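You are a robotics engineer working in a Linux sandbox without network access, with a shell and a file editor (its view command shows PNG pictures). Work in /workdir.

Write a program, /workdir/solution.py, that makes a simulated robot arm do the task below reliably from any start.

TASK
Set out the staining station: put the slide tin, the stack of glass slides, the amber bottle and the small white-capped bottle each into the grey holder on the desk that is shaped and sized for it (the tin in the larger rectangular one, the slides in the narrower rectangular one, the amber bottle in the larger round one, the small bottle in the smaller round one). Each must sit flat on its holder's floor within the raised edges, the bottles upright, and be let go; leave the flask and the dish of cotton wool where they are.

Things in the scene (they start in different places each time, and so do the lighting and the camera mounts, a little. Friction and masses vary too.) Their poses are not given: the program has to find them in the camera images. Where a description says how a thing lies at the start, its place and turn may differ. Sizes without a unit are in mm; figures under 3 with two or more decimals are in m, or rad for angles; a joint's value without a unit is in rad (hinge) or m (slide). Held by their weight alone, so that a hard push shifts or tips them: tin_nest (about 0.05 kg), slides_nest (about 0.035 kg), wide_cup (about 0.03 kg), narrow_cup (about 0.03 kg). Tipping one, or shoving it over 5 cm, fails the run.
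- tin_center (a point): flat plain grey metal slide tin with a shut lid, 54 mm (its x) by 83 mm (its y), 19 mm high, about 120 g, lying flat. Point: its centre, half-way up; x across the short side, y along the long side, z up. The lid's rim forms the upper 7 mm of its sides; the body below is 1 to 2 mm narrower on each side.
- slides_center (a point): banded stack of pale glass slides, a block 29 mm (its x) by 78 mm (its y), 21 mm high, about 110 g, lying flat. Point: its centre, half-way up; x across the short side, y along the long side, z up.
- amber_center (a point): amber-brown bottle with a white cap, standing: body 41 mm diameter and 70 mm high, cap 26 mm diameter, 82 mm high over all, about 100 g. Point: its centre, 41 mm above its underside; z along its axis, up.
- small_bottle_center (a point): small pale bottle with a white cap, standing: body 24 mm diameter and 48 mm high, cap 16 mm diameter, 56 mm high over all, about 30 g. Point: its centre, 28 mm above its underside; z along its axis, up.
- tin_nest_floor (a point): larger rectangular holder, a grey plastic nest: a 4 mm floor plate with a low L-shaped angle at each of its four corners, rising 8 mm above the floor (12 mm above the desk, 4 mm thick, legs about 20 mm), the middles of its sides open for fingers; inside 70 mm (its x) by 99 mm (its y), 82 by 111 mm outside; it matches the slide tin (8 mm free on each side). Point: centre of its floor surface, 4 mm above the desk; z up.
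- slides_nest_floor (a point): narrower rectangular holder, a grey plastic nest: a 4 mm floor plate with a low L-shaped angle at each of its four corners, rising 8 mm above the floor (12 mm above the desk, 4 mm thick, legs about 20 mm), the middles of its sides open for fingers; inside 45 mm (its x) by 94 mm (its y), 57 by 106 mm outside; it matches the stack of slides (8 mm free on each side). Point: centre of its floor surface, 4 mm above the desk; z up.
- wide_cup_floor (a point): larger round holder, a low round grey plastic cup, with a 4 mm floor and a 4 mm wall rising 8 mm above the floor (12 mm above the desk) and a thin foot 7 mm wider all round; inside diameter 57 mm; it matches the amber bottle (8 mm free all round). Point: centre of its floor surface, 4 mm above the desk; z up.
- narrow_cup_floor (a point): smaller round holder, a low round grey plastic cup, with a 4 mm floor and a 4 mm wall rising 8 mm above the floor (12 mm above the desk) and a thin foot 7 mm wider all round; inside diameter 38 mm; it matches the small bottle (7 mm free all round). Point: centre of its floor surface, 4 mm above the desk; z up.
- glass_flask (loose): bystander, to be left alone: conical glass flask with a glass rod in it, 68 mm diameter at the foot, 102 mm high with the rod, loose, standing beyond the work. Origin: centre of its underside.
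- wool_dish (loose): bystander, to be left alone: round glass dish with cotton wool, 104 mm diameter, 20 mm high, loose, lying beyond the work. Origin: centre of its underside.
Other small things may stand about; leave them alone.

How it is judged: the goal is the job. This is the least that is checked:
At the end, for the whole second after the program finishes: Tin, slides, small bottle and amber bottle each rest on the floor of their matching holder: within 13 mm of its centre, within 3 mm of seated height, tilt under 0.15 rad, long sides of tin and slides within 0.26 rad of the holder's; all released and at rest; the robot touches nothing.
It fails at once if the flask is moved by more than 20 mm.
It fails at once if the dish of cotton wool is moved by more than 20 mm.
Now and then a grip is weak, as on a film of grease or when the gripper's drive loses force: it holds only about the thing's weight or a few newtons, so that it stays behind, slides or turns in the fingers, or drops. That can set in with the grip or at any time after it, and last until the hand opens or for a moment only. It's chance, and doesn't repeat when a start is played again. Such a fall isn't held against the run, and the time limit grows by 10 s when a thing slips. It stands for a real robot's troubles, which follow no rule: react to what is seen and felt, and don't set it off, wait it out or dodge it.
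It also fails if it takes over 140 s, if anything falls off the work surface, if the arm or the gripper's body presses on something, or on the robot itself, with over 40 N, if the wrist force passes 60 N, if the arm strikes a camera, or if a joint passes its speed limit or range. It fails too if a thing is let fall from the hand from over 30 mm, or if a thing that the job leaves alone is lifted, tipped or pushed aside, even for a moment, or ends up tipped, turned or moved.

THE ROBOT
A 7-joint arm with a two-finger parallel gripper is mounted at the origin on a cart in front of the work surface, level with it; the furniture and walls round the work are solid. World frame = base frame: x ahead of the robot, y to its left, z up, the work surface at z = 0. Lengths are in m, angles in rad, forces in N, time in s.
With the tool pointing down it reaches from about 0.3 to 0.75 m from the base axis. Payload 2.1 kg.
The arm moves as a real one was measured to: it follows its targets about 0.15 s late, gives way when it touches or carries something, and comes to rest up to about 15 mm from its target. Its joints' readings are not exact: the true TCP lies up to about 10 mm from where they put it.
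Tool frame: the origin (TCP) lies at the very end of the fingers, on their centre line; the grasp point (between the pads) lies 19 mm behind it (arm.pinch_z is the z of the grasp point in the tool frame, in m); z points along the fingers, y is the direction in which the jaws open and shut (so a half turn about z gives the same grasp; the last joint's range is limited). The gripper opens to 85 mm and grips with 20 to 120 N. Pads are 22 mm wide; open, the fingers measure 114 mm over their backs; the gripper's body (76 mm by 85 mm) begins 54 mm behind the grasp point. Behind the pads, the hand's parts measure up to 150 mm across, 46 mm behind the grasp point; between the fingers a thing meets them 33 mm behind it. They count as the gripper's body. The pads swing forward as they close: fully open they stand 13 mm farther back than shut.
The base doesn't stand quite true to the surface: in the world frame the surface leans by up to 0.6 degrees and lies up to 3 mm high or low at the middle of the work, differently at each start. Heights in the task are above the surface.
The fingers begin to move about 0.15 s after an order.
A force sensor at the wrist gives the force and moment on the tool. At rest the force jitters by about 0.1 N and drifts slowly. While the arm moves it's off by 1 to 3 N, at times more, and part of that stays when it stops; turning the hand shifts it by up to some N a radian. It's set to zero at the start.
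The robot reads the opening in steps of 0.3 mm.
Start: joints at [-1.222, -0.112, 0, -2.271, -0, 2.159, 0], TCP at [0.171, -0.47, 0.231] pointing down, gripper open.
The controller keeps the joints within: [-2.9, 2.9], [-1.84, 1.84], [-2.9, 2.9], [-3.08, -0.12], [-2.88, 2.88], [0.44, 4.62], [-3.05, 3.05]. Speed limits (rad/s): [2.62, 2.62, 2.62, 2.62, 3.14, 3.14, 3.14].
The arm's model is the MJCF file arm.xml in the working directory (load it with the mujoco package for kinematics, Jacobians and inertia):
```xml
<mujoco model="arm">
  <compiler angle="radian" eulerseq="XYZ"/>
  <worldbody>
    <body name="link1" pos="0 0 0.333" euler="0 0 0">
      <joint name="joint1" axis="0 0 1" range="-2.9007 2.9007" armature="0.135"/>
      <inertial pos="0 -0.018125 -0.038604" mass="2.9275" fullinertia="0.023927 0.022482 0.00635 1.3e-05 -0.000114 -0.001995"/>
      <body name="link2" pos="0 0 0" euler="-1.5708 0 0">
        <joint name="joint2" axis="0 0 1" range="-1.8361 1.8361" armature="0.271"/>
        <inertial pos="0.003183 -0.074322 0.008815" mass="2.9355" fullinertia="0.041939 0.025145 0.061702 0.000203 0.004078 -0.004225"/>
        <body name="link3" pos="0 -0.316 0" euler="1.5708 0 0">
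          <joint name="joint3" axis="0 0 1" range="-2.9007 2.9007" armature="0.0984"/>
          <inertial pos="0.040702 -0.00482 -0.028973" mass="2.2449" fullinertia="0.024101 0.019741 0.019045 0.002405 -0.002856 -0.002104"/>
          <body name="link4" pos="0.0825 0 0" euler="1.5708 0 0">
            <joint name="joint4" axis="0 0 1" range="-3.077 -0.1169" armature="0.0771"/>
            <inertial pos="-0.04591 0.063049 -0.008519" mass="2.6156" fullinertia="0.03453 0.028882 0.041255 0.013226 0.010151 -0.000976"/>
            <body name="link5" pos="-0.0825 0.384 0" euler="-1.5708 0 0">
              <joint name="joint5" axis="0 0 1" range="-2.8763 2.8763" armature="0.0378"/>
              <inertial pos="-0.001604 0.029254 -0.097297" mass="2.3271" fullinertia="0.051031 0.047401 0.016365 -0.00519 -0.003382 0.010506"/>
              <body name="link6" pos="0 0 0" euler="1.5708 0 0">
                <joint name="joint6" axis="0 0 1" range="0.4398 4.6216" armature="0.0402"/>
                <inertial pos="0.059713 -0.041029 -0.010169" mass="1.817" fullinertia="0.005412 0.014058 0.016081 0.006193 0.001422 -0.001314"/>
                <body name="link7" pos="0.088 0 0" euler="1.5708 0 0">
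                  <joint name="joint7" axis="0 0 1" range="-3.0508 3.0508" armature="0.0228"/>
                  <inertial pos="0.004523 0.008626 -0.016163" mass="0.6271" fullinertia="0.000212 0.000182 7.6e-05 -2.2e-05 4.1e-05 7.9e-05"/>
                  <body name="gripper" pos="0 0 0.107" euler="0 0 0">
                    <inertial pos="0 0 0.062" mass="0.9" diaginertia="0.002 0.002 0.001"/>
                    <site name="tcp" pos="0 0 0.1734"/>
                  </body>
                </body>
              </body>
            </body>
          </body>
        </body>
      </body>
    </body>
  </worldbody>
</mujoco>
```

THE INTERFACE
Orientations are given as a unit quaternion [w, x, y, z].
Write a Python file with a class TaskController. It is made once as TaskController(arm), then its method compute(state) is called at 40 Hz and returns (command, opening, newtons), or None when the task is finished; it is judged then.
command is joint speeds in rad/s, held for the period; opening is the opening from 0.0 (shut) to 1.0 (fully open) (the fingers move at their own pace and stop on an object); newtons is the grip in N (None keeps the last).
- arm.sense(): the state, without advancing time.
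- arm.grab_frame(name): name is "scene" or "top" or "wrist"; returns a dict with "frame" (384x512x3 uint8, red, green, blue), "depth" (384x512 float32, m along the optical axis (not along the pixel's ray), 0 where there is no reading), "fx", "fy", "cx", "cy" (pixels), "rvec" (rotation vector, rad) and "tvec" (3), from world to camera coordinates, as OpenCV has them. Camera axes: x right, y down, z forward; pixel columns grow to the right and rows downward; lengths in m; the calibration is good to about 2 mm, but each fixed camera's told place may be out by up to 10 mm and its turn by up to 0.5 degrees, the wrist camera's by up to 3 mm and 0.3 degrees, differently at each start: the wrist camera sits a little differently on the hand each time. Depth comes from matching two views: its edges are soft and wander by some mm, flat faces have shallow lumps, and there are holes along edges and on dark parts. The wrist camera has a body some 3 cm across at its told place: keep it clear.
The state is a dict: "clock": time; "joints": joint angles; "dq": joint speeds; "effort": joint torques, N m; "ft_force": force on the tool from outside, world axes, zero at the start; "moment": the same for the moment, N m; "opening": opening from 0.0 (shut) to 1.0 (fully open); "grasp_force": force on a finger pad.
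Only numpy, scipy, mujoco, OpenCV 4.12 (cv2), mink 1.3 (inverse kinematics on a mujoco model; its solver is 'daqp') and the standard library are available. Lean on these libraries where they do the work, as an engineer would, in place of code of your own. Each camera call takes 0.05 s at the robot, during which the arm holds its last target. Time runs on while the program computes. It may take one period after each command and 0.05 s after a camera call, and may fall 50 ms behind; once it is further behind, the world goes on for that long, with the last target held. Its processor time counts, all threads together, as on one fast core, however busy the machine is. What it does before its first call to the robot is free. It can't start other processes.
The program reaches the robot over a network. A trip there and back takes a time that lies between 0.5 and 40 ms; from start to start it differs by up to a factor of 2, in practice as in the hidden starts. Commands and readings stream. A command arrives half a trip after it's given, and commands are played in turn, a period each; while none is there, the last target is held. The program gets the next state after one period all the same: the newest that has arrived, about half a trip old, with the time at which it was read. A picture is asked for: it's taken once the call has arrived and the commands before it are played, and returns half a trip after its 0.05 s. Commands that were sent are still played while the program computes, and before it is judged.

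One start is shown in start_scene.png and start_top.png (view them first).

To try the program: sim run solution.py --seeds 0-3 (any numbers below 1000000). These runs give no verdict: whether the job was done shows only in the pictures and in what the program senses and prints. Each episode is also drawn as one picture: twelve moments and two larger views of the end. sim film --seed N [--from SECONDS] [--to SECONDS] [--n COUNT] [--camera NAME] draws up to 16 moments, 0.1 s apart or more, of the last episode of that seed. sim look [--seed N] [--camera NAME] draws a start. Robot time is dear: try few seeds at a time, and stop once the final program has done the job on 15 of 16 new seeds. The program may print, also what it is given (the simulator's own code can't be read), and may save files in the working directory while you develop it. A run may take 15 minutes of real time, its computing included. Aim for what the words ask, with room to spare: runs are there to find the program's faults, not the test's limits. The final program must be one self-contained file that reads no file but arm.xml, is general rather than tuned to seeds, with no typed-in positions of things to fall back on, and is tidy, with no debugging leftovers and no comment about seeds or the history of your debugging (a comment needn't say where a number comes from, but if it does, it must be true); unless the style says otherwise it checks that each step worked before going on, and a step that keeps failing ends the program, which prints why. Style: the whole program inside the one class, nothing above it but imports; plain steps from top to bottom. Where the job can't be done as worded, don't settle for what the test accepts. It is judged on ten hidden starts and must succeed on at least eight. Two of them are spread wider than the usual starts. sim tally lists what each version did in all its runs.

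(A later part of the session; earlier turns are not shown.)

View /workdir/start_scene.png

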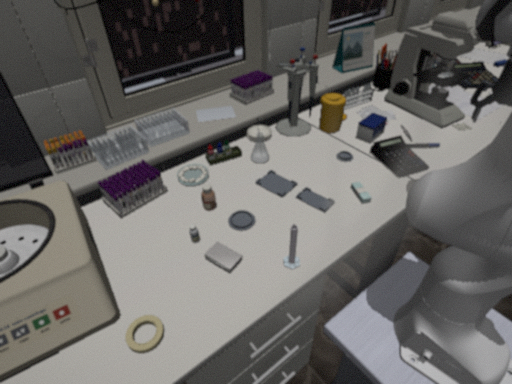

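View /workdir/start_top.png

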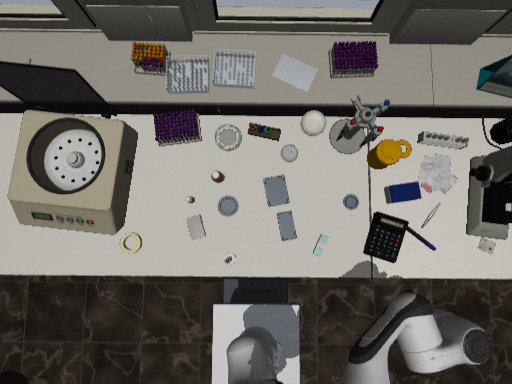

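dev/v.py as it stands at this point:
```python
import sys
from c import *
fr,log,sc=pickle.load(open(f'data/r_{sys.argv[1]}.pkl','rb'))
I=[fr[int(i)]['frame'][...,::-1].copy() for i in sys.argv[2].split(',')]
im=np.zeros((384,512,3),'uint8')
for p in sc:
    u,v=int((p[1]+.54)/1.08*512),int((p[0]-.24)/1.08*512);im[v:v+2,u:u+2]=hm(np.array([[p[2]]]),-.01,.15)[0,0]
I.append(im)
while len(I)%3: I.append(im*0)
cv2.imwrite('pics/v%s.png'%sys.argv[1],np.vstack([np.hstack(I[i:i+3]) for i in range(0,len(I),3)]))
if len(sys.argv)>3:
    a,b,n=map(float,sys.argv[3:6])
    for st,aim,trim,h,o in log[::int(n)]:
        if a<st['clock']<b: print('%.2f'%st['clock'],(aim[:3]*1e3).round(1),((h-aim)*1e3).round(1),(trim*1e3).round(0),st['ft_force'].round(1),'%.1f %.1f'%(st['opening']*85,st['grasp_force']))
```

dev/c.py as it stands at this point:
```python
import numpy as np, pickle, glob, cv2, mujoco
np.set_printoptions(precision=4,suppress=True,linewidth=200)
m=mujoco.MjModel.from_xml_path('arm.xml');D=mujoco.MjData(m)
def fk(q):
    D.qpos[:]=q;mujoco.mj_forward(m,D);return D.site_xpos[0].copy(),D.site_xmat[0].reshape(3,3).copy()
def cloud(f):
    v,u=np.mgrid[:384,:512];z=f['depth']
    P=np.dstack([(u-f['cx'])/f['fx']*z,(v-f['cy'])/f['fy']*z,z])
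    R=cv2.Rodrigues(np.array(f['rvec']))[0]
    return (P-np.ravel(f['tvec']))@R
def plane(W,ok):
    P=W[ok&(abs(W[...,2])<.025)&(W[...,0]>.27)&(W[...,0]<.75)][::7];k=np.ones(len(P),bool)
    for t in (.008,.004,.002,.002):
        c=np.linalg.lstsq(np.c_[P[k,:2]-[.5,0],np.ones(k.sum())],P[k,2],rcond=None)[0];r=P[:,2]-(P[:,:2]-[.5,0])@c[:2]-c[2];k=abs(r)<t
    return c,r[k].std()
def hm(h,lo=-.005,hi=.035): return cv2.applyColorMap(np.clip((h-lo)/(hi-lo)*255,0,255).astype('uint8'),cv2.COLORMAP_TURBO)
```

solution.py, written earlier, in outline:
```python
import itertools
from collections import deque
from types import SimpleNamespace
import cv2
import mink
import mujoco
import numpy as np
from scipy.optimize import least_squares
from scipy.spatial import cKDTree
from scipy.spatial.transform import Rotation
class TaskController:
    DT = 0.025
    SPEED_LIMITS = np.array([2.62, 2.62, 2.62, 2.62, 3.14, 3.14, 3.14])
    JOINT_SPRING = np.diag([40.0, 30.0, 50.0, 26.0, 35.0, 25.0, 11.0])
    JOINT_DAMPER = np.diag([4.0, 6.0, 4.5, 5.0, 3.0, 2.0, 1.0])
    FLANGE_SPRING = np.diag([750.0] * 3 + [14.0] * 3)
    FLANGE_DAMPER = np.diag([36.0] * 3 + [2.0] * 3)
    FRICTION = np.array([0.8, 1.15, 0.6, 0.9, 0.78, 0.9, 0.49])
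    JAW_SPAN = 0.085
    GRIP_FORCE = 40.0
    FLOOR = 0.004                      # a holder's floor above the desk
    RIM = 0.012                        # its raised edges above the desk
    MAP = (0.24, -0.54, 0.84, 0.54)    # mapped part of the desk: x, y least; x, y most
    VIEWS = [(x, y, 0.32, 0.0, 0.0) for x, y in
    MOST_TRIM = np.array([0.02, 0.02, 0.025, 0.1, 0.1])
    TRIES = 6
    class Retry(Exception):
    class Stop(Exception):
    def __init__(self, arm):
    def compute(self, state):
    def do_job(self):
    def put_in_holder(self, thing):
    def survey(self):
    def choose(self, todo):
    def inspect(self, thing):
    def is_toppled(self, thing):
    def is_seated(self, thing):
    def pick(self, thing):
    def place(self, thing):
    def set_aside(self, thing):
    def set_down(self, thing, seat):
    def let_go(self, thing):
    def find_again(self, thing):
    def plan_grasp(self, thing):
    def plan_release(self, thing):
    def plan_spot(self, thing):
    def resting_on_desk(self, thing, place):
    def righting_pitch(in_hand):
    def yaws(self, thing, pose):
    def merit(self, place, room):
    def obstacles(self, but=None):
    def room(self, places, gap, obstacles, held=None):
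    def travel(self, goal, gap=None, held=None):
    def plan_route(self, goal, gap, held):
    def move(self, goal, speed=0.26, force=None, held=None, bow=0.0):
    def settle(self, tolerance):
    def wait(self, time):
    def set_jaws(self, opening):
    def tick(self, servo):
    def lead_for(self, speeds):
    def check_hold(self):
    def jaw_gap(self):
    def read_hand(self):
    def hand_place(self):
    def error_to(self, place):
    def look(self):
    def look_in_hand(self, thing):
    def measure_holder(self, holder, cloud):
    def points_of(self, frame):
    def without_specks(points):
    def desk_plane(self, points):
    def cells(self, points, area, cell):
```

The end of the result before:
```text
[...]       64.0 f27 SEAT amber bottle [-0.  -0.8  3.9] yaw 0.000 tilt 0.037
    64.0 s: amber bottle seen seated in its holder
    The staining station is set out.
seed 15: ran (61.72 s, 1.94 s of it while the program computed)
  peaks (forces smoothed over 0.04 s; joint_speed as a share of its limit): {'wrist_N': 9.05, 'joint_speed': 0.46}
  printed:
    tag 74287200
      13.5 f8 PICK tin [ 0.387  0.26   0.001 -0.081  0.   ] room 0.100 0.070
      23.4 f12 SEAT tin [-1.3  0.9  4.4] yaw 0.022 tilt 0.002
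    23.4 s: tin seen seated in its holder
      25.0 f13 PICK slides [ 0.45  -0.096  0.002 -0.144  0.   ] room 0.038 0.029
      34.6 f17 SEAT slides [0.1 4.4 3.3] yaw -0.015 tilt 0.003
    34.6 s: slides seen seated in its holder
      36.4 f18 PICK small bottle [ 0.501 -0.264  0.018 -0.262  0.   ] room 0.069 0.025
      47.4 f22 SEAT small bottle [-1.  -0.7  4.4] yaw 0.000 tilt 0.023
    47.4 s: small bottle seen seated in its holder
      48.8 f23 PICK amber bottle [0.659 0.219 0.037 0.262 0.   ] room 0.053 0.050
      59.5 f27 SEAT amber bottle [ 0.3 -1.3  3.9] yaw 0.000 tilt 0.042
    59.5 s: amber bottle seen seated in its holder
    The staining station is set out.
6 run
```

```bash
cd /workdir; grep -A30 "seed 15: ran" data/o1.txt | grep -A9 "PICK slides"; python dev/v.py 74287200 14,15,16,17 31.5 34.5 4; cat > dev/off2.py <<'E'
import sys,time;sys.path.insert(0,'.')
from c import *
from solution import TaskController as T
class A:
    def grab_frame(s,n): return s.f
a=A();t=T(a);t.MAP=(.18,-.6,.88,.6)
for fn in sorted(glob.glob('data/r_*')):
    fr=pickle.load(open(fn,'rb'))[0];cl=[]
    t.state=fr[0]['st'];t.mount=t.camera_from_world(fr[0])@t.read_hand()
    for f in fr[2:8]:
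        a.f=f;t.state=f['st'];cl.append(t.look()[0])
    H=t.fuse(cl);o=[]
    for it in t.things+[x.holder for x in t.things]:
        p,mf=t.match(H,t.MAP[:2],.003,it.stances[0])
        H2=H.copy();i,j=((p[:2,3]-t.MAP[:2])/.003).astype(int);H2[max(i-20,0):i+20,j-20:j+20]=0
        o.append('%.2f/%.2f'%(mf,t.match(H2,t.MAP[:2],.003,it.stances[0])[1]))
    print(*o)
im=hm(np.nan_to_num(H));im[np.isnan(H)]=0;cv2.imwrite('pics/e.png',cv2.resize(im,None,fx=3,fy=3))
E
python dev/off2.py
```

View /workdir/pics/v74287200.png

View /workdir/pics/e.png

```text
      25.0 f13 PICK slides [ 0.45  -0.096  0.002 -0.144  0.   ] room 0.038 0.029
      28.0 f14 fit slides share 1.00 d [-0.1  0.2  0.3] [ 0.01  0.   -0.01] z 20.1 tilt 0.003 gap 27.5
      28.0 f14 route 0.052 [ 0. -0.]
      30.6 f15 fit slides share 1.00 d [-0.   0.1 -0. ] [-0.    0.    0.01] z 32.8 tilt 0.010 gap 27.5
      30.6 f15 near [6. 0.] yaw 3.01 mf 0.022
      32.9 f16 fit slides share 1.00 d [-0.   0.3  0. ] [-0.    0.   -0.01] z 3.4 tilt 0.008 gap 27.5
      34.6 f17 near [-1. -3.] yaw 3.01 mf 0.104
      34.6 f17 fit slides share 1.00 d [-0.2  0.6  3.3] [-0.   -0.   -0.01] z 3.3 tilt 0.003 gap 57.0
      34.6 f17 SEAT slides [0.1 4.4 3.3] yaw -0.015 tilt 0.003
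    34.6 s: slides seen seated in its holder
31.60 [ 369.8 -347.9   19.3] [ 0.5 -0.3  2.  -3.  -1.8] [-0.  2.  2.  2. -7.] [-1.4  0.4 -0.5] 27.5 40.5
31.70 [ 369.8 -347.9   17.4] [ 0.2 -0.1  3.3 -2.9 -0.8] [-1.  2.  2.  3. -7.] [-1.7  0.  -0.5] 27.5 40.5
31.80 [ 369.8 -347.9   15.1] [-0.3  0.4  4.  -2.8  1.2] [-1.  2.  2.  3. -7.] [-1.2  0.7 -0.3] 27.5 40.5
31.90 [ 369.8 -347.9   12.6] [-0.6  0.6  4.2 -2.   1.6] [-0.  2.  2.  4. -7.] [-1.1 -0.7 -0.3] 27.5 40.5
32.00 [ 369.8 -347.9   10. ] [-0.7  0.7  3.9  0.9  1.2] [-0.  2.  2.  4. -8.] [-1.9  0.1 -0.7] 27.5 40.5
32.10 [ 369.8 -347.9    7.6] [-0.7  0.6  3.5  1.5  0.8] [ 0.  2.  2.  4. -8.] [-1.2  0.2 -0.2] 27.5 40.5
32.20 [ 369.8 -347.9    5.6] [-0.5  0.4  3.2  1.5  0.5] [ 0.  1.  2.  3. -8.] [-1.3 -0.7 -0.3] 27.5 40.5
32.30 [ 369.8 -347.9    4.1] [-0.2  0.1  2.7  1.5  0.3] [ 0.  1.  2.  3. -8.] [-1.3 -0.  -1. ] 27.5 40.5
32.40 [ 369.8 -347.9    3.2] [ 0.2 -0.3  2.9  1.5 -0.6] [ 0.  1.  2.  2. -8.] [-1.3 -0.2 -0.2] 27.5 40.6
32.50 [ 369.8 -347.9    2.8] [ 0.2 -0.4  3.3  1.5 -0.8] [ 0.  2.  2.  2. -8.] [-1.7  0.1  1.1] 27.5 40.7
32.60 [ 369.8 -347.9    2.7] [ 0.2 -0.4  3.3  1.5 -0.9] [ 0.  2.  2.  2. -8.] [-2.   0.3  0.8] 27.5 40.7
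32.70 [ 369.8 -347.9    2.7] [ 0.2 -0.4  3.3  1.5 -0.9] [ 0.  2.  2.  1. -8.] [-1.7  0.3  1. ] 27.5 40.7
32.80 [ 369.8 -347.9    2.7] [ 0.2 -0.4  3.3  1.5 -0.8] [ 0.  2.  2.  1. -8.] [-1.9  0.2  1.2] 27.5 40.7
32.95 [ 369.8 -347.9    2.7] [ 0.2 -0.4  3.4  1.5 -0.3] [ 0.  2.  2.  1. -8.] [-1.7  0.1  0.9] 27.5 40.7
33.05 [ 369.8 -347.9    2.7] [ 0.2 -0.4  3.4  1.5 -0.4] [ 0.  2.  2.  1. -8.] [-1.9  0.3  1. ] 27.5 40.7
33.15 [ 369.8 -347.9    2.7] [ 0.2 -0.4  3.3  1.5 -0.3] [ 0.  2.  2.  1. -8.] [-1.7  0.2  0.9] 37.0 0.0
33.25 [ 369.8 -347.9    2.7] [ 0.2 -0.4  3.4  1.5 -0.3] [ 0.  2.  2.  1. -8.] [-1.6  0.3  0.5] 46.8 0.0
33.35 [ 369.8 -347.9    2.7] [ 0.2 -0.4  3.4  1.5 -0.3] [ 0.  2.  2.  1. -8.] [-1.6 -0.2  0.2] 46.8 0.0
33.45 [ 369.8 -347.9    3.8] [ 0.2 -0.4  2.3  1.5 -0.3] [ 0.  2.  1.  1. -7.] [-1.7  0.2  0.4] 46.8 0.0
33.55 [ 369.8 -347.9   12.6] [ 0.2 -0.3 -6.5  1.5 -0.3] [-0.  2.  1.  0. -7.] [-1.7  0.1  0.4] 46.8 0.0
33.65 [ 369.9 -347.9   28.3] [  0.9  -1.  -17.7   1.5  -2.2] [-0.  2.  1. -0. -7.] [-2.3 -0.7 -1.1] 46.8 0.0
33.75 [ 369.9 -347.9   42.8] [  1.5  -1.3 -17.3   1.6  -1.9] [-1.  3.  1. -1. -6.] [-2.5 -0.7 -0.2] 46.8 0.0
33.85 [ 369.9 -347.9   49.2] [ 1.6 -1.1 -5.3  2.4 -1.4] [-1.  3.  1. -1. -6.] [-1.5 -0.6  0.5] 46.8 0.0
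33.95 [ 369.9 -347.9   50.1] [ 0.5  0.1  4.2  2.4 -1.2] [-1.  3. -0. -2. -5.] [-1.2 -0.1  1.6] 46.8 0.0
34.05 [ 369.9 -347.9   57.1] [-1.5  2.  -3.8  2.4  2.2] [-1.  3. -0. -3. -6.] [-2.7 -0.3  0.4] 46.8 0.0
34.15 [ 369.9 -347.9   67. ] [ -1.2   1.7 -12.2   2.4   0.9] [-1.  2. -0. -4. -6.] [-2.4 -0.2 -1.5] 46.8 0.0
34.25 [ 369.9 -347.9   70. ] [ 0.4  0.4 -5.2  2.5 -1.5] [-1.  2. -0. -4. -6.] [-2.8  0.1 -0. ] 46.8 0.0
34.35 [ 369.2 -348.7   70. ] [ 1.9  0.6  1.6 11.1  0.2] [-1.  2. -1. -5. -5.] [-1.1  0.2  1.9] 46.8 0.0
34.45 [ 369.2 -348.7   70. ] [0.2 0.4 1.1 2.7 1.7] [-1.  2. -1. -5. -5.] [-2.4 -0.8  0.2] 49.6 0.0
0.02/0.24 0.03/0.26 0.05/0.26 0.04/0.17 0.07/0.39 0.07/0.22 0.08/0.34 0.05/0.31
0.03/0.24 0.04/0.26 0.06/0.27 0.06/0.19 0.08/0.40 0.11/0.22 0.07/0.32 0.08/0.32
0.03/0.21 0.07/0.18 0.08/0.28 0.05/0.18 0.06/0.38 0.10/0.24 0.09/0.34 0.09/0.31
0.02/0.24 0.03/0.26 0.05/0.26 0.04/0.17 0.07/0.40 0.07/0.21 0.08/0.34 0.05/0.31
0.02/0.25 0.03/0.26 0.05/0.27 0.04/0.17 0.07/0.40 0.07/0.22 0.08/0.34 0.05/0.31
0.03/0.21 0.02/0.26 0.20/0.27 0.04/0.16 0.09/0.41 0.07/0.23 0.06/0.35 0.05/0.33
0.02/0.21 0.06/0.18 0.08/0.25 0.05/0.17 0.07/0.39 0.08/0.23 0.09/0.34 0.05/0.32
0.02/0.19 0.06/0.23 0.07/0.27 0.05/0.19 0.05/0.39 0.07/0.22 0.06/0.34 0.05/0.33
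0.02/0.23 0.04/0.26 0.03/0.24 0.03/0.19 0.07/0.39 0.10/0.22 0.09/0.33 0.06/0.32
0.03/0.25 0.04/0.26 0.08/0.26 0.04/0.18 0.06/0.39 0.08/0.22 0.04/0.34 0.09/0.32
0.05/0.23 0.06/0.26 0.02/0.25 0.04/0.15 0.07/0.39 0.06/0.21 0.05/0.34 0.10/0.32
0.03/0.20 0.05/0.26 0.11/0.21 0.03/0.18 0.08/0.45 0.07/0.23 0.09/0.36 0.10/0.34
0.03/0.22 0.05/0.19 0.12/0.27 0.07/0.21 0.07/0.38 0.07/0.22 0.08/0.33 0.05/0.33
0.02/0.25 0.02/0.19 0.06/0.26 0.04/0.22 0.06/0.39 0.08/0.22 0.09/0.33 0.05/0.33
```

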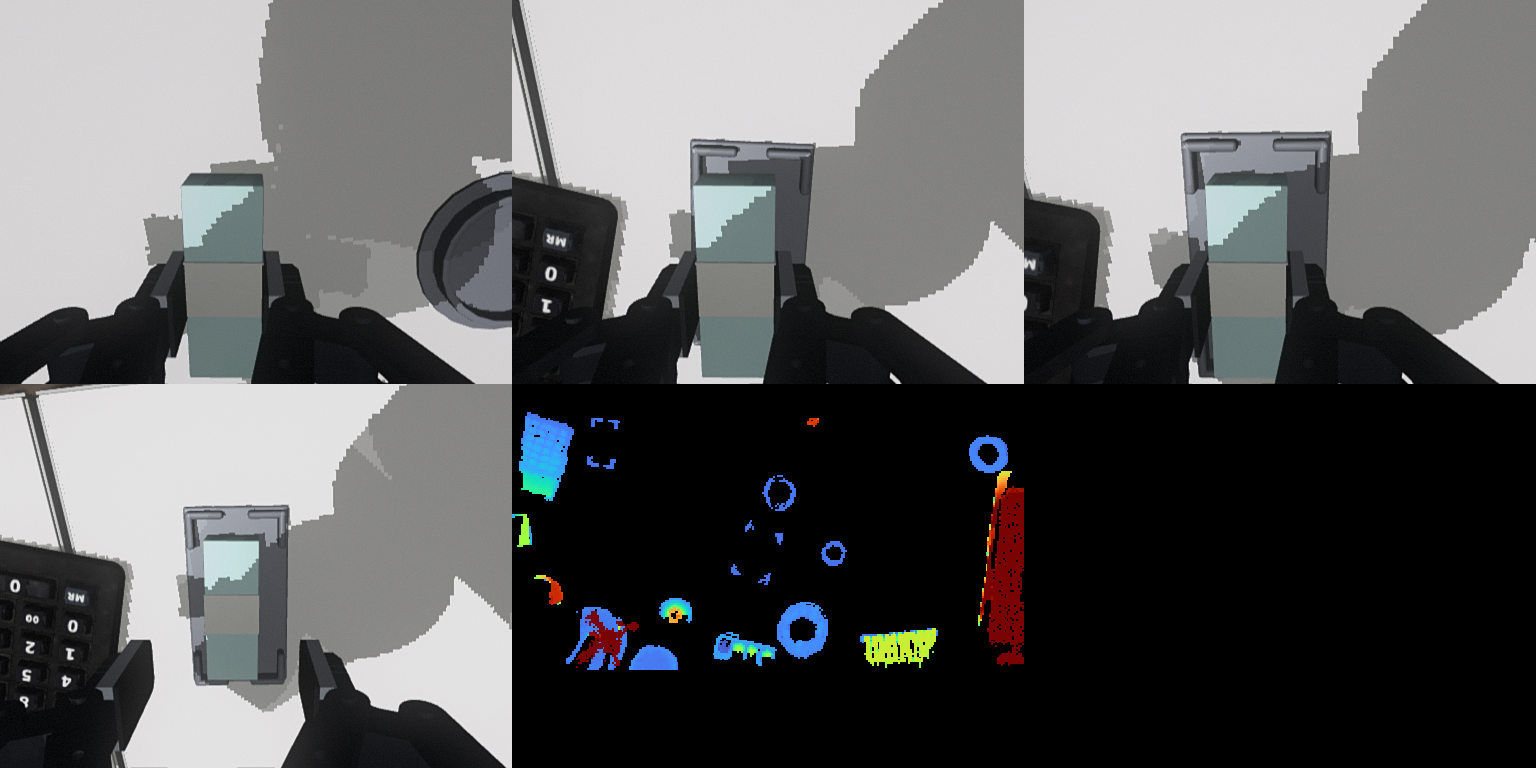

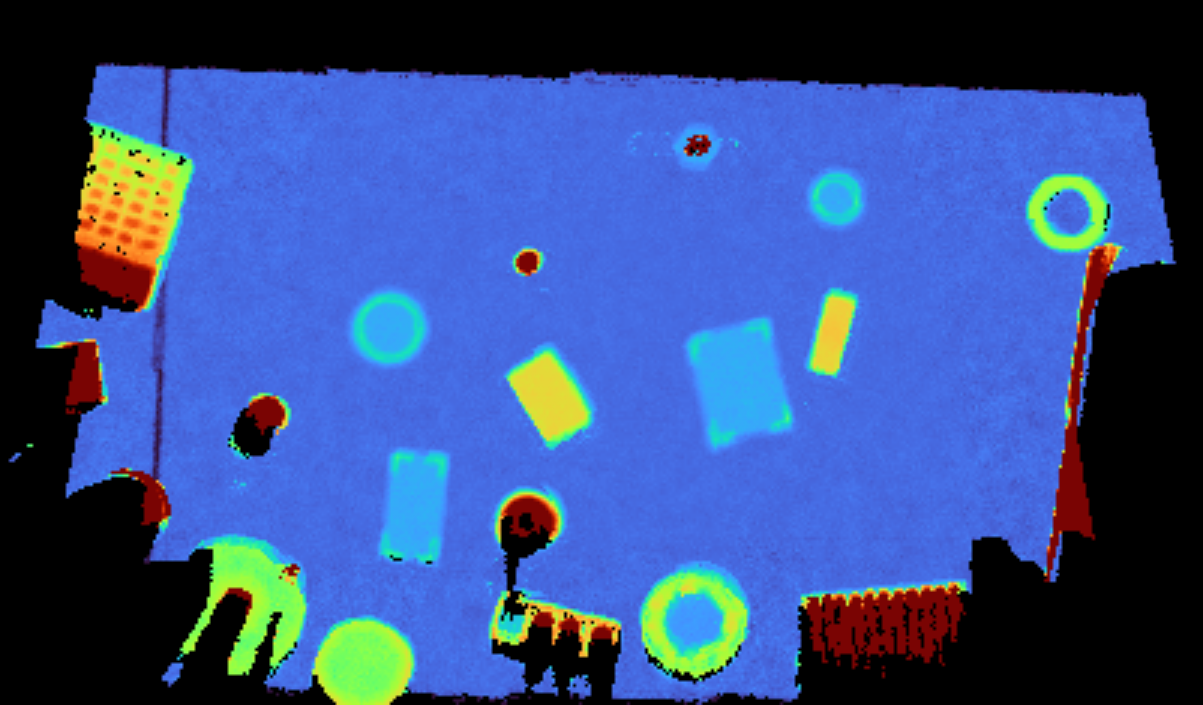

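```bash
cd /workdir; cat > dev/off3.py <<'E'
import sys,time;sys.path.insert(0,'.')
from c import *
from solution import TaskController as T
class A:
    def grab_frame(s,n): return s.f
a=A();t=T(a);t.MAP=(.18,-.6,.88,.6)
def L(f): a.f=f;t.state=f['st'];return t.look()
fr=pickle.load(open('data/r_74287200.pkl','rb'))[0]
t.state=fr[0]['st'];t.mount=t.camera_from_world(fr[0])@t.read_hand();th=t.things[1]
for k in (15,16,17):
    c,h=L(fr[k]);p,mf=t.match_near(c[c[:,2]<.015],h[:2,3],.012,th.holder.stances[0],3.01+np.arange(-.1,.1,.01),.12)
    P=t.into(p,c);top=P[(P[:,2]>.02)&(abs(P[:,0])<.045)&(abs(P[:,1])<.025)&(P[:,2]<.06)];top=top[top[:,2]>np.median(top[:,2])-.002]
    Q=t.into(h,t.into_world(p,top));Q=Q[Q[:,0]<-.018]
    print(k,p[:2,3],np.arctan2(p[1,0],p[0,0]),mf,h[:3,3],'in holder',np.percentile(top[:,:2],[.5,99.5],axis=0).T*1e3,'in hand y',np.percentile(Q[:,1],[.5,99.5])*1e3)
for fn in sorted(glob.glob('data/r_*')):
    fr=pickle.load(open(fn,'rb'))[0]
    t.state=fr[0]['st'];t.mount=t.camera_from_world(fr[0])@t.read_hand()
    cl=[L(f)[0] for f in fr[2:8]];cl2=[t.without_specks(c) for c in cl]
    H=t.fuse(cl2);o=[]
    for it in t.things[2:]:
        H2=H.copy()
        for n in range(3):
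            p,mf=t.match(H2,t.MAP[:2],.003,it.stances[0]);i,j=((p[:2,3]-t.MAP[:2])/.003).astype(int);H2[max(i-10,0):i+10,max(j-10,0):j+10]=0
            ms=[t.match_near(c,p[:2,3],.012,it.stances[0],None,.6)[1] for c in cl]
            o.append('%.2f/%.2f'%(mf,min(ms))+('(%.2f %.2f)'%tuple(p[:2,3]) if n<2 else ''))
        o.append('|')
    print(*o)
E
python dev/off3.py
```

```text
15 [ 0.3685 -0.3479] 3.01 0.021811249 [ 0.3625 -0.3479  0.0355] in holder [[-30.2545  44.7029]
 [ -9.4229  17.0872]] in hand y [-11.6838  14.8264]
16 [ 0.369  -0.3472] 3.0199999999999996 0.036088403 [ 0.37   -0.3482  0.0061] in holder [[-37.6349  38.7379]
 [-10.8616  16.0521]] in hand y [-11.7047  14.935 ]
17 [ 0.3681 -0.3475] 3.0199999999999996 0.05007963 [ 0.3681 -0.3485  0.0704] in holder [[-38.369   38.0305]
 [-10.3016  16.7015]] in hand y [-10.7084  15.8843]
0.05/0.02(0.44 -0.07) 0.20/0.22(0.81 0.00) 0.30/0.29 | 0.04/0.02(0.59 -0.34) 0.17/0.27(0.57 -0.52) 0.21/0.25 |
0.06/0.01(0.59 -0.17) 0.27/0.24(0.81 0.00) 0.30/0.30 | 0.06/0.02(0.63 -0.02) 0.18/0.20(0.56 -0.52) 0.26/0.17 |
0.08/0.02(0.50 -0.24) 0.24/0.26(0.80 0.00) 0.25/0.29 | 0.05/0.01(0.45 -0.02) 0.17/0.19(0.56 -0.52) 0.22/0.17 |
0.06/0.02(0.44 -0.07) 0.20/0.24(0.81 0.00) 0.29/0.28 | 0.05/0.02(0.59 -0.34) 0.17/0.26(0.57 -0.52) 0.21/0.26 |
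0.05/0.02(0.44 -0.07) 0.20/0.23(0.81 0.00) 0.29/0.28 | 0.05/0.02(0.59 -0.34) 0.17/0.27(0.57 -0.52) 0.21/0.26 |
0.24/0.06(0.69 -0.08) 0.25/0.30(0.81 0.01) 0.31/0.30 | 0.03/0.01(0.61 0.24) 0.16/0.23(0.56 -0.52) 0.19/0.19 |
0.08/0.01(0.50 -0.06) 0.25/0.23(0.80 0.00) 0.29/0.31 | 0.05/0.00(0.46 0.01) 0.17/0.30(0.56 -0.51) 0.28/0.15 |
0.06/0.01(0.53 -0.28) 0.23/0.24(0.82 0.00) 0.28/0.24 | 0.05/0.01(0.62 0.31) 0.18/0.27(0.57 -0.52) 0.28/0.43 |
0.03/0.02(0.37 0.37) 0.22/0.19(0.81 0.01) 0.27/0.29 | 0.03/0.01(0.36 -0.30) 0.18/0.19(0.56 -0.52) 0.21/0.18 |
0.06/0.04(0.55 -0.33) 0.22/0.23(0.81 0.00) 0.27/0.27 | 0.04/0.01(0.46 0.10) 0.17/0.20(0.56 -0.52) 0.22/0.22 |
0.02/0.02(0.55 0.39) 0.21/0.23(0.81 0.01) 0.31/0.33 | 0.04/0.01(0.44 -0.20) 0.15/0.21(0.56 -0.52) 0.20/0.17 |
0.10/0.02(0.49 -0.27) 0.23/0.22(0.81 -0.00) 0.27/0.24 | 0.03/0.01(0.66 0.21) 0.17/0.22(0.72 -0.20) 0.18/0.26 |
0.11/0.04(0.63 0.11) 0.25/0.25(0.81 0.00) 0.27/0.31 | 0.07/0.01(0.56 -0.01) 0.21/0.21(0.56 -0.52) 0.21/0.17 |
0.05/0.01(0.44 -0.07) 0.25/0.25(0.81 0.00) 0.28/0.25 | 0.04/0.02(0.59 -0.34) 0.20/0.22(0.56 -0.52) 0.22/0.23 |
```

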